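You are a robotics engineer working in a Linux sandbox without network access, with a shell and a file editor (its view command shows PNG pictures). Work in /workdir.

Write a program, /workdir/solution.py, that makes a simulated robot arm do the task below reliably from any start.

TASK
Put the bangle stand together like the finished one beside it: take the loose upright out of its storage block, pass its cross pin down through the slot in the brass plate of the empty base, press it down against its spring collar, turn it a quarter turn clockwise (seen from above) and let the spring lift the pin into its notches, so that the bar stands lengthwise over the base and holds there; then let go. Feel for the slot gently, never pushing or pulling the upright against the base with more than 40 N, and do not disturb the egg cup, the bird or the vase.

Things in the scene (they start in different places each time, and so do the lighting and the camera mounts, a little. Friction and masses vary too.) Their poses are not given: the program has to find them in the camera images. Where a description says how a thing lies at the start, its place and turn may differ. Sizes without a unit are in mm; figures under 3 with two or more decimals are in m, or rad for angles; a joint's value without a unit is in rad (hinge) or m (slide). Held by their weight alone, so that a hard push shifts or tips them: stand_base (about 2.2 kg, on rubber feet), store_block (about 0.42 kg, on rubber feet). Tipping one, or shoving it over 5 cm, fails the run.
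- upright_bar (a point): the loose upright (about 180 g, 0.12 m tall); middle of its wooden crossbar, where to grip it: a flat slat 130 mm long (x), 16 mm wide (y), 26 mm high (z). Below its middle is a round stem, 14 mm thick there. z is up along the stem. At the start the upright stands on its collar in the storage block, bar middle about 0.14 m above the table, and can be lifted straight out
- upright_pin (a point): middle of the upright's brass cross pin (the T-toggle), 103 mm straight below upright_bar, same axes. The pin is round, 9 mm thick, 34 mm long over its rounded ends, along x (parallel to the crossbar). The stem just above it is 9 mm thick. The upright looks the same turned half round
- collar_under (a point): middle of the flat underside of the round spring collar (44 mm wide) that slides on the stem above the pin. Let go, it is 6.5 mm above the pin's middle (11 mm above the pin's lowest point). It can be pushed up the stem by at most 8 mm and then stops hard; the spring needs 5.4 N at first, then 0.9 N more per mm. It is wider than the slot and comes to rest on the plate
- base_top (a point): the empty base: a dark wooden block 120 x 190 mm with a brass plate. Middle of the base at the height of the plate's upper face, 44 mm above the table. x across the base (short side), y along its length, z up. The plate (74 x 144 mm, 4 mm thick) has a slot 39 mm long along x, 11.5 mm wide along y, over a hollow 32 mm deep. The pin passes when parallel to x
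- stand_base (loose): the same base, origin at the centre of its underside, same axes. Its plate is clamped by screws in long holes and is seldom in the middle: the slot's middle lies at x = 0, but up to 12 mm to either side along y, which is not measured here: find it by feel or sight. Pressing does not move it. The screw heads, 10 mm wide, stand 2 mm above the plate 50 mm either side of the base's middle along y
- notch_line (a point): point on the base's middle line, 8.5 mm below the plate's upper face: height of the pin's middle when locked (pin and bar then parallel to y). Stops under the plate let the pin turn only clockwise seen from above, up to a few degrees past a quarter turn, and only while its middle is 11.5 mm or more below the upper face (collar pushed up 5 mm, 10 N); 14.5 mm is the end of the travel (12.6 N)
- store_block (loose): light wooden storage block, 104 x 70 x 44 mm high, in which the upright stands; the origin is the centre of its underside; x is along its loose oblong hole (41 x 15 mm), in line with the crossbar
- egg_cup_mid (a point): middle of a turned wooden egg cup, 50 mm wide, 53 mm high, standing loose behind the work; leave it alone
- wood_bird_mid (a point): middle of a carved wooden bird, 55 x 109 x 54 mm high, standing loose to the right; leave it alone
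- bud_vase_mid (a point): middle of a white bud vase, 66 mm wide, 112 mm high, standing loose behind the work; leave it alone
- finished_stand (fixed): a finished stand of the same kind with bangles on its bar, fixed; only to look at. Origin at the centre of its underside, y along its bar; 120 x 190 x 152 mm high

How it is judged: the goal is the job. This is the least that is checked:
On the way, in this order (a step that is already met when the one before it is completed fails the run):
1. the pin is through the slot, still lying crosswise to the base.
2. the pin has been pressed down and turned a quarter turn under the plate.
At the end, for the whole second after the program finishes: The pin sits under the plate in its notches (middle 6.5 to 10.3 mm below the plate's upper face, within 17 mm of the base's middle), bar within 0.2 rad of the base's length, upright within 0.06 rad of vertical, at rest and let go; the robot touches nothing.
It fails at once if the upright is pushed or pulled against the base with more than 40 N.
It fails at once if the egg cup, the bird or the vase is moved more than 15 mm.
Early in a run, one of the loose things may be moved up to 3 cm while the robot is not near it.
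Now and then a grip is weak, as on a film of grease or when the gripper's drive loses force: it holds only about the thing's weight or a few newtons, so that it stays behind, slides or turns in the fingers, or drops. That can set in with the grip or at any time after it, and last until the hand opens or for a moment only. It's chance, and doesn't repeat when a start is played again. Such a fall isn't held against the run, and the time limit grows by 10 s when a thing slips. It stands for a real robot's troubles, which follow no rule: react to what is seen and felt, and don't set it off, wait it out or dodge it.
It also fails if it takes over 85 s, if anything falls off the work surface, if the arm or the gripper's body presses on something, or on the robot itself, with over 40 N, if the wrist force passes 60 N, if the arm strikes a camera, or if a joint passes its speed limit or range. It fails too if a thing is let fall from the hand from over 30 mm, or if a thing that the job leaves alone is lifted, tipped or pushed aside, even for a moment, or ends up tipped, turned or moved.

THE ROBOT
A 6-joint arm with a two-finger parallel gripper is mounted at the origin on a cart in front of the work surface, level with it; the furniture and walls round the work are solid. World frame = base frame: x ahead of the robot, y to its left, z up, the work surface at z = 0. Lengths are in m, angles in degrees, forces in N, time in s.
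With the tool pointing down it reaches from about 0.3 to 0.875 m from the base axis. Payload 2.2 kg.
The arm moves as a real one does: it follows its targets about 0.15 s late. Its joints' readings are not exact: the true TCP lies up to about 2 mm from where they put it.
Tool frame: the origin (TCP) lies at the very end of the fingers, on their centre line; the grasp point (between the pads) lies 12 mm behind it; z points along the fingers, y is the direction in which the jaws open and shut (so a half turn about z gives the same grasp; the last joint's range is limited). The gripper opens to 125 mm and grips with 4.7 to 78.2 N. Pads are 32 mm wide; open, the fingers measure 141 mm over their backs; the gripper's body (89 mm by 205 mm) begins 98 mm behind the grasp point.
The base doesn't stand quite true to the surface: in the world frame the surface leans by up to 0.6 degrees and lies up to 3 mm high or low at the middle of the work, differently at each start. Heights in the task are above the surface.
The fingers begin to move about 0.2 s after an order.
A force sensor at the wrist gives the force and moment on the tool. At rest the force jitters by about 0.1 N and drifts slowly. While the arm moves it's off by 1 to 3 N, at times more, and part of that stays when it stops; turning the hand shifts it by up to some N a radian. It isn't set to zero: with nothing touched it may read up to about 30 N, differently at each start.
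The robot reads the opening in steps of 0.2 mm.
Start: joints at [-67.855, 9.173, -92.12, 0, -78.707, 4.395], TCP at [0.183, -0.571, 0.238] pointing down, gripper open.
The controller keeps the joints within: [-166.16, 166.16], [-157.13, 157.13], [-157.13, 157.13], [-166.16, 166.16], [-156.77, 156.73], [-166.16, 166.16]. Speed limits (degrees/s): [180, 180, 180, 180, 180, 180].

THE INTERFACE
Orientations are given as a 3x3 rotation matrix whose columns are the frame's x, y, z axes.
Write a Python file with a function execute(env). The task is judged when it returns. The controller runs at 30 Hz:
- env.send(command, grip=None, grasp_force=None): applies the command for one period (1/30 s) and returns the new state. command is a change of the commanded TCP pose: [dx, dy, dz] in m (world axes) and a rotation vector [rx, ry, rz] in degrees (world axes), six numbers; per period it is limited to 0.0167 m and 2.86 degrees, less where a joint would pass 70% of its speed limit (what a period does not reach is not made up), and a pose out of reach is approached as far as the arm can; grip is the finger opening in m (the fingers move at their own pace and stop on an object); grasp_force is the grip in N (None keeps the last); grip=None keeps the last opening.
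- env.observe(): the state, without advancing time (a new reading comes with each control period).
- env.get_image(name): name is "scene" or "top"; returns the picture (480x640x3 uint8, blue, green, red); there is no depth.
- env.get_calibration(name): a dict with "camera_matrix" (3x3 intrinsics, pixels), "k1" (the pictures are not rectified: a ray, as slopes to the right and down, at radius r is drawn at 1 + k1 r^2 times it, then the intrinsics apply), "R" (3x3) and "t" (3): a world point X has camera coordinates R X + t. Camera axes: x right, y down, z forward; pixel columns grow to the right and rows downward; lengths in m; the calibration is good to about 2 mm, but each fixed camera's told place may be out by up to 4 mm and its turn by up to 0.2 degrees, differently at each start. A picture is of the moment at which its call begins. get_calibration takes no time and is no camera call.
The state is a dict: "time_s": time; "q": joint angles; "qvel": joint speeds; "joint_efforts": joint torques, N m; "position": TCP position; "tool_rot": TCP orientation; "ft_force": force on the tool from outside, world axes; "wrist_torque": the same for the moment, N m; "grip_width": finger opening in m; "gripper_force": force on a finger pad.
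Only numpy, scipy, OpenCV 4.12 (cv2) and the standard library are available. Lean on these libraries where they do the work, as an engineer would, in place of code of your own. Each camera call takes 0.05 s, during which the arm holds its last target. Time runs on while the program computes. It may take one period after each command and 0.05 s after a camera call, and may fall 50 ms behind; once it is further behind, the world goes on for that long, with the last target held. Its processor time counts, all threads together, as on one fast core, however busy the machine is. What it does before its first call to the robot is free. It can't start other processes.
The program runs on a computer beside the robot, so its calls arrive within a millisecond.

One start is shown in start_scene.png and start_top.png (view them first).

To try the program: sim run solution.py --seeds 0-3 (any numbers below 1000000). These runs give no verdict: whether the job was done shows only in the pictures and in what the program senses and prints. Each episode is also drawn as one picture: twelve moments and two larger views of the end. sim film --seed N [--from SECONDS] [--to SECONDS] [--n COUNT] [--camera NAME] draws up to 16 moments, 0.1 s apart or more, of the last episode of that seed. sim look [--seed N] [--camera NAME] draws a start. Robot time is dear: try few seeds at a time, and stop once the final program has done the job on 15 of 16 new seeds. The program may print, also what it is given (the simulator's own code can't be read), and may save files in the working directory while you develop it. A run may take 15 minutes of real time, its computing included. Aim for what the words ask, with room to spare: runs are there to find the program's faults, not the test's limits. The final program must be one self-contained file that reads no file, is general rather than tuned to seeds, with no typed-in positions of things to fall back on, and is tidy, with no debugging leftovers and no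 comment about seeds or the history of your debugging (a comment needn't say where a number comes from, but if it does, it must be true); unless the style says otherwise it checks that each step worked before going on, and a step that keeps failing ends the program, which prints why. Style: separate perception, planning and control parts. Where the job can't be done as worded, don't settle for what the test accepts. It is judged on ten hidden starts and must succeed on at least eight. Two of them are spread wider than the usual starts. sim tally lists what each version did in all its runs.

View /workdir/start_scene.png

View /workdir/start_top.png

```bash
cd /workdir; ls -la; sim --help; nproc; python3 -c "import cv2,scipy,numpy;print(cv2.__version__,scipy.__version__,numpy.__version__)"
```

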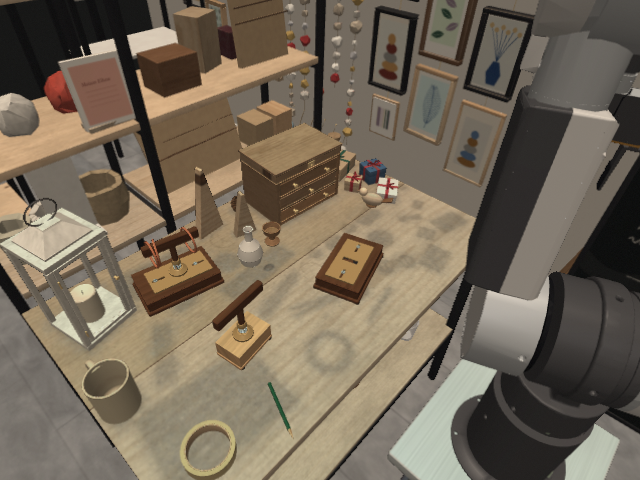

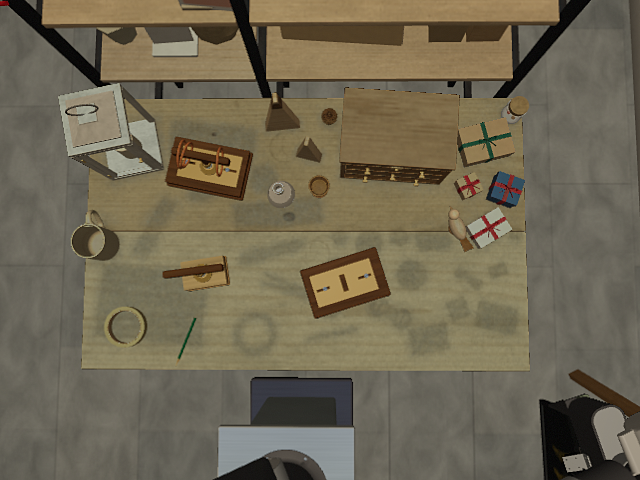

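```text
total 800
drwxr-xr-x  3 agent agent   4096 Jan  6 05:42 .
drwxr-xr-x 23 root  root    4096 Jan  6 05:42 ..
drwxr-xr-x  2 agent agent   4096 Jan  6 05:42 pics
-rw-r--r--  1 agent agent 423255 Jan  1  1970 start_scene.png
-rw-r--r--  1 agent agent 378401 Jan  1  1970 start_top.png
usage: sim [-h] {run,look,film,tally} ...

positional arguments:
  {run,look,film,tally}

options:
  -h, --help            show this help message and exit
4
4.12.0 1.16.1 2.3.5
```

```bash
cd /workdir; sim run --help; sim look --help; sim film --help; sim tally; ls pics
```

```text
usage: sim run [-h] [--seeds SEEDS] [--film] program

positional arguments:
  program

options:
  -h, --help     show this help message and exit
  --seeds SEEDS
  --film
usage: sim look [-h] [--seed SEED] [--camera CAMERA]

options:
  -h, --help       show this help message and exit
  --seed SEED
  --camera CAMERA
usage: sim film [-h] [--seed SEED] [--from START] [--to STOP] [--n N]
                [--camera CAMERA]

options:
  -h, --help       show this help message and exit
  --seed SEED
  --from START
  --to STOP
  --n N
  --camera CAMERA
no runs yet
```

```bash
cd /workdir; mkdir -p data; cat > grab.py <<'E'
import numpy as np, pickle, glob
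def execute(env):
    d={'state':env.observe()}
    for n in ('scene','top'):
        d[n]=env.get_image(n); d[n+'_cal']=env.get_calibration(n)
    d['top2']=env.get_image('top')
    import time
    pickle.dump(d,open('/workdir/data/g_%d.pkl'%int(time.time()*1000),'wb'))
    print(d['state'],d['scene_cal'],d['top_cal'])
E
time sim run grab.py --seeds 0-7; ls data pics
```

```text
seed 0: ran (1.45 s)
  peaks (forces smoothed over 0.04 s; joint_speed as a share of its limit): {'wrist_N': 0.12, 'joint_speed': 0.0}
  printed:
    {'time_s': 0.0, 'q': array([-67.85207601,   9.17419415, -92.70966096,   0.13855363,
           -78.71397457,   4.39196483]), 'qvel': array([ 0.06940062, -0.00420594, -0.16011263, -0.03233474, -0.07884913,
           -0.02586061]), 'joint_efforts': array([-1.06907109e-01, -4.38221542e+01,  3.02327255e+01, -1.83746056e+00,
           -1.13310953e-01,  7.56054113e-03]), 'position': array([ 0.18186531, -0.56621606,  0.23286542]), 'tool_rot': array([[ 0.30449162, -0.95251343, -0.00173688],
           [-0.9524562 , -0.30449258,  0.01055752],
           [-0.01058504, -0.00156037, -0.99994276]]), 'ft_force': array([  3.7797292 ,   7.31012802, -12.24736577]), 'wrist_torque': array([ 0.24002646, -0.01163519,  0.06808988]), 'gripper_force': 0.0, 'grip_width': 0.12509499999999998} {'camera_matrix': array([[433.39788908,   0.        , 313.64997148],
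           [  0.        , 433.39788908, 237.41243208],
           [  0.        ,   0.        ,   1.        ]]), 'k1': 0.010986760223310263, 'R': array([[-0.77759992, -0.62832791, -0.02328963],
           [-0.40345287,  0.52702581, -0.74797699],
           [ 0.48224905, -0.57223058, -0.66331592]]), 't': array([0.3619937 , 0.35361799, 0.77462817])} {'camera_matrix': array([[596.82809566,   0.        , 320.75513255],
           [  0.        , 596.82809566, 242.298406  ],
           [  0.        ,   0.        ,   1.        ]]), 'k1': -0.012660494958537499, 'R': array([[ 0.00409308, -0.99998493, -0.00365807],
           [-0.99576591, -0.00373982, -0.09184912],
           [ 0.09183406,  0.00401853, -0.99576622]]), 't': array([-0.07451963,  0.58391997,  1.3706947 ])}
seed 1: ran (1.45 s)
  peaks (forces smoothed over 0.04 s; joint_speed as a share of its limit): {'wrist_N': 0.15, 'joint_speed': 0.0}
  printed:
    {'time_s': 0.0, 'q': array([-67.85681887,   9.17465407, -92.12512138,   0.1359561 ,
           -78.70719753,   4.39501346]), 'qvel': array([-0.00892235,  0.00764139, -0.09205875,  0.01290773,  0.14829481,
            0.09639888]), 'joint_efforts': array([ 3.11734242e-01, -4.39195067e+01,  3.39996027e+01, -1.79396040e+00,
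            1.91217674e-02,  1.77062705e-02]), 'position': array([ 0.1837537 , -0.57103328,  0.23828206]), 'tool_rot': array([[ 3.04391441e-01, -9.52544697e-01,  2.10964675e-03],
           [-9.52546986e-01, -3.04389981e-01,  9.89299863e-04],
           [-3.00197005e-04, -2.31067206e-03, -9.99997285e-01]]), 'ft_force': array([ 1.10116644, -6.93652568, -3.15727383]), 'wrist_torque': array([0.02569715, 0.00144207, 0.01934766]), 'gripper_force': 0.0, 'grip_width': 0.12509499999999998} {'camera_matrix': array([[433.39788908,   0.        , 313.64997148],
           [  0.        , 433.39788908, 237.41243208],
           [  0.        ,   0.        ,   1.        ]]), 'k1': 0.010986760223310263, 'R': array([[-0.74484913, -0.66722718,  0.00276788],
           [-0.44500748,  0.49367801, -0.74716154],
           [ 0.49716005, -0.55775435, -0.66463672]]), 't': array([0.38990583, 0.37143319, 0.77124471])} {'camera_matrix': array([[596.82809566,   0.        , 320.75513255],
           [  0.        , 596.82809566, 242.298406  ],
           [  0.        ,   0.        ,   1.        ]]), 'k1': -0.012660494958537499, 'R': array([[-0.01929338, -0.99978707,  0.00731944],
           [-0.99807046,  0.01882708, -0.05916834],
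           [ 0.05901794, -0.00844687, -0.99822118]]), 't': array([-0.08188857,  0.55381469,  1.38239569])}
seed 2: ran (1.45 s)
  peaks (forces smoothed over 0.04 s; joint_speed as a share of its limit): {'wrist_N': 0.15, 'joint_speed': 0.0}
  printed:
    {'time_s': 0.0, 'q': array([-67.8472666 ,   9.53851725, -92.12393207,   0.14172024,
           -78.72998096,   4.39604367]), 'qvel': array([ 0.02743616, -0.05749856,  0.09812363,  0.07786841,  0.11939712,
           -0.10951836]), 'joint_efforts': array([-2.04781881e-01, -3.97534856e+01,  3.39612620e+01, -1.87142745e+00,
            2.20008804e-02, -1.35279855e-02]), 'position': array([ 0.18358235, -0.57024474,  0.23449139]), 'tool_rot': array([[ 3.04505999e-01, -9.52510359e-01, -3.35706654e-04],
           [-9.52484584e-01, -3.04500317e-01,  7.25770266e-03],
           [-7.01525975e-03, -1.89025859e-03, -9.99973606e-01]]), 'ft_force': array([ -0.2821939 ,  -2.66991344, -10.50172708]), 'wrist_torque': array([ 0.05588543, -0.15837291,  0.04008874]), 'gripper_force': 0.0, 'grip_width': 0.12509499999999998} {'camera_matrix': array([[433.39788908,   0.        , 313.64997148],
           [  0.        , 433.39788908, 237.41243208],
           [  0.        ,   0.        ,   1.        ]]), 'k1': 0.010986760223310263, 'R': array([[-0.75316395, -0.65781996, -0.00411909],
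           [-0.43609103,  0.50396621, -0.74554858],
           [ 0.49251261, -0.55972401, -0.66643856]]), 't': array([0.35380491, 0.36890536, 0.77625198])} {'camera_matrix': array([[596.82809566,   0.        , 320.75513255],
           [  0.        , 596.82809566, 242.298406  ],
           [  0.        ,   0.        ,   1.        ]]), 'k1': -0.012660494958537499, 'R': array([[-0.02903143, -0.9995077 , -0.0118969 ],
           [-0.99553886,  0.029981  , -0.08946242],
           [ 0.08977505,  0.0092466 , -0.99591914]]), 't': array([-0.06801539,  0.56952108,  1.39391269])}
seed 3: ran (1.45 s)
  peaks (forces smoothed over 0.04 s; joint_speed as a share of its limit): {'wrist_N': 0.18, 'joint_speed': 0.0}
  printed:
    {'time_s': 0.0, 'q': array([-67.84554401,   9.17450466, -92.12556389,   0.14572388,
           -78.70610079,   4.39449847]), 'qvel': array([-0.02283957,  0.05299833,  0.06622284,  0.05388316, -0.10387031,
           -0.0655526 ]), 'joint_efforts': array([-3.87821059e-01, -4.41358911e+01,  3.39466444e+01, -1.89919523e+00,
            1.06940322e-02, -3.72602045e-03]), 'position': array([ 0.18392772, -0.57097406,  0.23826932]), 'tool_rot': array([[ 3.04555628e-01, -9.52491847e-01,  2.26959908e-03],
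           [-9.52494504e-01, -3.04554000e-01,  1.03968975e-03],
           [-2.99080529e-04, -2.47842401e-03, -9.99996884e-01]]), 'ft_force': array([ 3.44056054, -0.02844995,  0.29275698]), 'wrist_torque': array([-0.00990421, -0.0432119 ,  0.03352805]), 'gripper_force': 0.0, 'grip_width': 0.12509499999999998} {'camera_matrix': array([[433.39788908,   0.        , 313.64997148],
           [  0.        , 433.39788908, 237.41243208],
           [  0.        ,   0.        ,   1.        ]]), 'k1': 0.010986760223310263, 'R': array([[-0.73929319, -0.67333144,  0.0083876 ],
           [-0.44907516,  0.48370998, -0.75123641],
           [ 0.50177394, -0.55915062, -0.65997992]]), 't': array([0.36227696, 0.37475684, 0.77455765])} {'camera_matrix': array([[596.82809566,   0.        , 320.75513255],
           [  0.        , 596.82809566, 242.298406  ],
           [  0.        ,   0.        ,   1.        ]]), 'k1': -0.012660494958537499, 'R': array([[-0.01250988, -0.99989283, -0.00760521],
           [-0.99630899,  0.01311028, -0.08483234],
           [ 0.08492295,  0.0065159 , -0.99636622]]), 't': array([-0.07619532,  0.56463302,  1.38876103])}
seed 4: ran (1.45 s)
  peaks (forces smoothed over 0.04 s; joint_speed as a share of its limit): {'wrist_N': 0.15, 'joint_speed': 0.0}
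  printed:
    {'time_s': 0.0, 'q': array([-67.85573259,   9.17470479, -92.12469694,   0.13749612,
           -78.70782544,   4.3943293 ]), 'qvel': array([-0.00271034,  0.01745304, -0.05620088, -0.05757951, -0.00859325,
            0.01656781]), 'joint_efforts': array([ 2.54759655e-01, -4.40456798e+01,  3.39644451e+01, -1.80054149e+00,
           -1.07321110e-02, -1.01222389e-02]), 'position': array([ 0.18377376, -0.57102495,  0.23828388]), 'tool_rot': array([[ 3.04415889e-01, -9.52536834e-01,  2.13237888e-03],
           [-9.52539171e-01, -3.04414390e-01,  1.00337473e-03],
           [-3.06624575e-04, -2.33661763e-03, -9.99997223e-01]]), 'ft_force': array([-8.54620483, -0.70149154, -2.59274119]), 'wrist_torque': array([-0.03819978,  0.23395414,  0.07725234]), 'gripper_force': 0.0, 'grip_width': 0.12509499999999998} {'camera_matrix': array([[433.39788908,   0.        , 313.64997148],
           [  0.        , 433.39788908, 237.41243208],
           [  0.        ,   0.        ,   1.        ]]), 'k1': 0.010986760223310263, 'R': array([[-0.75707115, -0.65321823,  0.01221599],
           [-0.44379741,  0.50045341, -0.74336414],
           [ 0.47946548, -0.56820097, -0.66877539]]), 't': array([0.37441074, 0.37543794, 0.80050089])} {'camera_matrix': array([[596.82809566,   0.        , 320.75513255],
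           [  0.        , 596.82809566, 242.298406  ],
           [  0.        ,   0.        ,   1.        ]]), 'k1': -0.012660494958537499, 'R': array([[-0.03100094, -0.99949632,  0.00678603],
           [-0.99551697,  0.03026912, -0.08960882],
           [ 0.08935828, -0.00953356, -0.99595392]]), 't': array([-0.07447145,  0.594621  ,  1.36530035])}
seed 5: ran (1.45 s)
  peaks (forces smoothed over 0.04 s; joint_speed as a share of its limit): {'wrist_N': 0.12, 'joint_speed': 0.0}
  printed:
    {'time_s': 0.0, 'q': array([-67.84919155,   9.17407126, -92.71177917,   0.1373772 ,
           -78.71378003,   4.39291329]), 'qvel': array([ 0.05263665,  0.16611611, -0.11233188, -0.09212132,  0.07701232,
            0.01210482]), 'joint_efforts': array([-1.80932860e-01, -4.37815129e+01,  3.02383340e+01, -1.83215110e+00,
           -1.24624917e-01,  8.77800065e-03]), 'position': array([ 0.18188012, -0.56619426,  0.23284836]), 'tool_rot': array([[ 0.3045275 , -0.9525019 , -0.00176792],
           [-0.95244439, -0.30452875,  0.01057895],
           [-0.01061485, -0.00153774, -0.99994248]]), 'ft_force': array([ 1.69171852, -8.60505706, -1.67571008]), 'wrist_torque': array([-0.59098264, -0.06572459, -0.26854065]), 'gripper_force': 0.0, 'grip_width': 0.12509499999999998} {'camera_matrix': array([[433.39788908,   0.        , 313.64997148],
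           [  0.        , 433.39788908, 237.41243208],
           [  0.        ,   0.        ,   1.        ]]), 'k1': 0.010986760223310263, 'R': array([[-0.74756682, -0.66402894, -0.01447153],
           [-0.41808396,  0.48738752, -0.76658933],
           [ 0.51609074, -0.56702643, -0.64197459]]), 't': array([0.39008342, 0.37934715, 0.76644719])} {'camera_matrix': array([[596.82809566,   0.        , 320.75513255],
           [  0.        , 596.82809566, 242.298406  ],
           [  0.        ,   0.        ,   1.        ]]), 'k1': -0.012660494958537499, 'R': array([[-0.01891218, -0.99979934, -0.00660335],
           [-0.99471926,  0.01948162, -0.10076731],
           [ 0.10087574,  0.00466275, -0.99488811]]), 't': array([-0.07665072,  0.57703886,  1.38941437])}
seed 6: ran (1.45 s)
  peaks (forces smoothed over 0.04 s; joint_speed as a share of its limit): {'wrist_N': 0.85, 'joint_speed': 0.0}
  printed:
    {'time_s': 0.0, 'q': array([-67.85536999,   9.52499646, -92.69053394,   0.12967213,
           -78.69075119,   4.39573555]), 'qvel': array([-0.12256944,  0.50800837, -0.55775215,  0.03428076, -0.24528933,
            0.03838442]), 'joint_efforts': array([ 2.05481356e-01, -3.95857111e+01,  2.99645591e+01, -1.74521616e+00,
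           -1.18637411e-01,  8.56057061e-03]), 'position': array([ 0.18165173, -0.56594059,  0.22941883]), 'tool_rot': array([[ 3.04375337e-01, -9.52544169e-01, -3.90637302e-03],
           [-9.52418793e-01, -3.04398783e-01,  1.54862547e-02],
           [-1.59404368e-02, -9.93130905e-04, -9.99872450e-01]]), 'ft_force': array([-3.8346586 ,  9.71351723,  1.08505176]), 'wrist_torque': array([ 0.29885619,  0.14110753, -0.27076012]), 'gripper_force': 0.0, 'grip_width': 0.12509499999999998} {'camera_matrix': array([[433.39788908,   0.        , 313.64997148],
           [  0.        , 433.39788908, 237.41243208],
           [  0.        ,   0.        ,   1.        ]]), 'k1': 0.010986760223310263, 'R': array([[-0.76818147, -0.64008093, -0.01391502],
           [-0.41633952,  0.51593744, -0.74864542],
           [ 0.48637294, -0.56930216, -0.66282457]]), 't': array([0.39677823, 0.37475281, 0.79663366])} {'camera_matrix': array([[596.82809566,   0.        , 320.75513255],
           [  0.        , 596.82809566, 242.298406  ],
           [  0.        ,   0.        ,   1.        ]]), 'k1': -0.012660494958537499, 'R': array([[ 0.02396559, -0.99969812, -0.00541434],
           [-0.99664239, -0.0234675 , -0.07844251],
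           [ 0.07829177,  0.00727608, -0.99690394]]), 't': array([-0.10589242,  0.56015394,  1.40080046])}
seed 7: ran (1.45 s)
  peaks (forces smoothed over 0.04 s; joint_speed as a share of its limit): {'wrist_N': 0.83, 'joint_speed': 0.0}
  printed:
    {'time_s': 0.0, 'q': array([-67.84628688,   9.52588253, -92.69126793,   0.13686893,
           -78.71212602,   4.39326908]), 'qvel': array([-0.08776138,  0.39587828, -0.59533947,  0.12524408, -0.04427317,
           -0.08188293]), 'joint_efforts': array([-3.32450360e-01, -3.94974759e+01,  2.99697885e+01, -1.82060566e+00,
           -1.10158551e-01, -2.62095866e-02]), 'position': array([ 0.18172736, -0.56574845,  0.2293978 ]), 'tool_rot': array([[ 0.30454221, -0.95249067, -0.00394589],
           [-0.9523585 , -0.30456584,  0.01590375],
           [-0.01634996, -0.00108546, -0.99986574]]), 'ft_force': array([ 2.03859   , -6.82465327,  0.76111421]), 'wrist_torque': array([-0.15430697, -0.05865836, -0.07155917]), 'gripper_force': 0.0, 'grip_width': 0.12509499999999998} {'camera_matrix': array([[433.39788908,   0.        , 313.64997148],
           [  0.        , 433.39788908, 237.41243208],
           [  0.        ,   0.        ,   1.        ]]), 'k1': 0.010986760223310263, 'R': array([[-0.74861264, -0.66273798, -0.01890749],
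           [-0.4093394 ,  0.48443729, -0.77315055],
           [ 0.52155572, -0.57105069, -0.63394064]]), 't': array([0.36334442, 0.3840084 , 0.75747694])} {'camera_matrix': array([[596.82809566,   0.        , 320.75513255],
           [  0.        , 596.82809566, 242.298406  ],
           [  0.        ,   0.        ,   1.        ]]), 'k1': -0.012660494958537499, 'R': array([[-0.01555774, -0.99967938,  0.01997757],
           [-0.9970513 ,  0.01400908, -0.07544838],
           [ 0.07514433, -0.02109247, -0.99694957]]), 't': array([-0.10261997,  0.55859503,  1.3686221 ])}
8 run
data:
g_1799214171045.pkl
g_1799214171065.pkl
g_1799214171243.pkl
g_1799214171492.pkl
g_1799214178698.pkl
g_1799214178829.pkl
g_1799214178863.pkl
g_1799214179640.pkl

pics:

real	0m18.818s
user	0m0.021s
sys	0m0.012s
```

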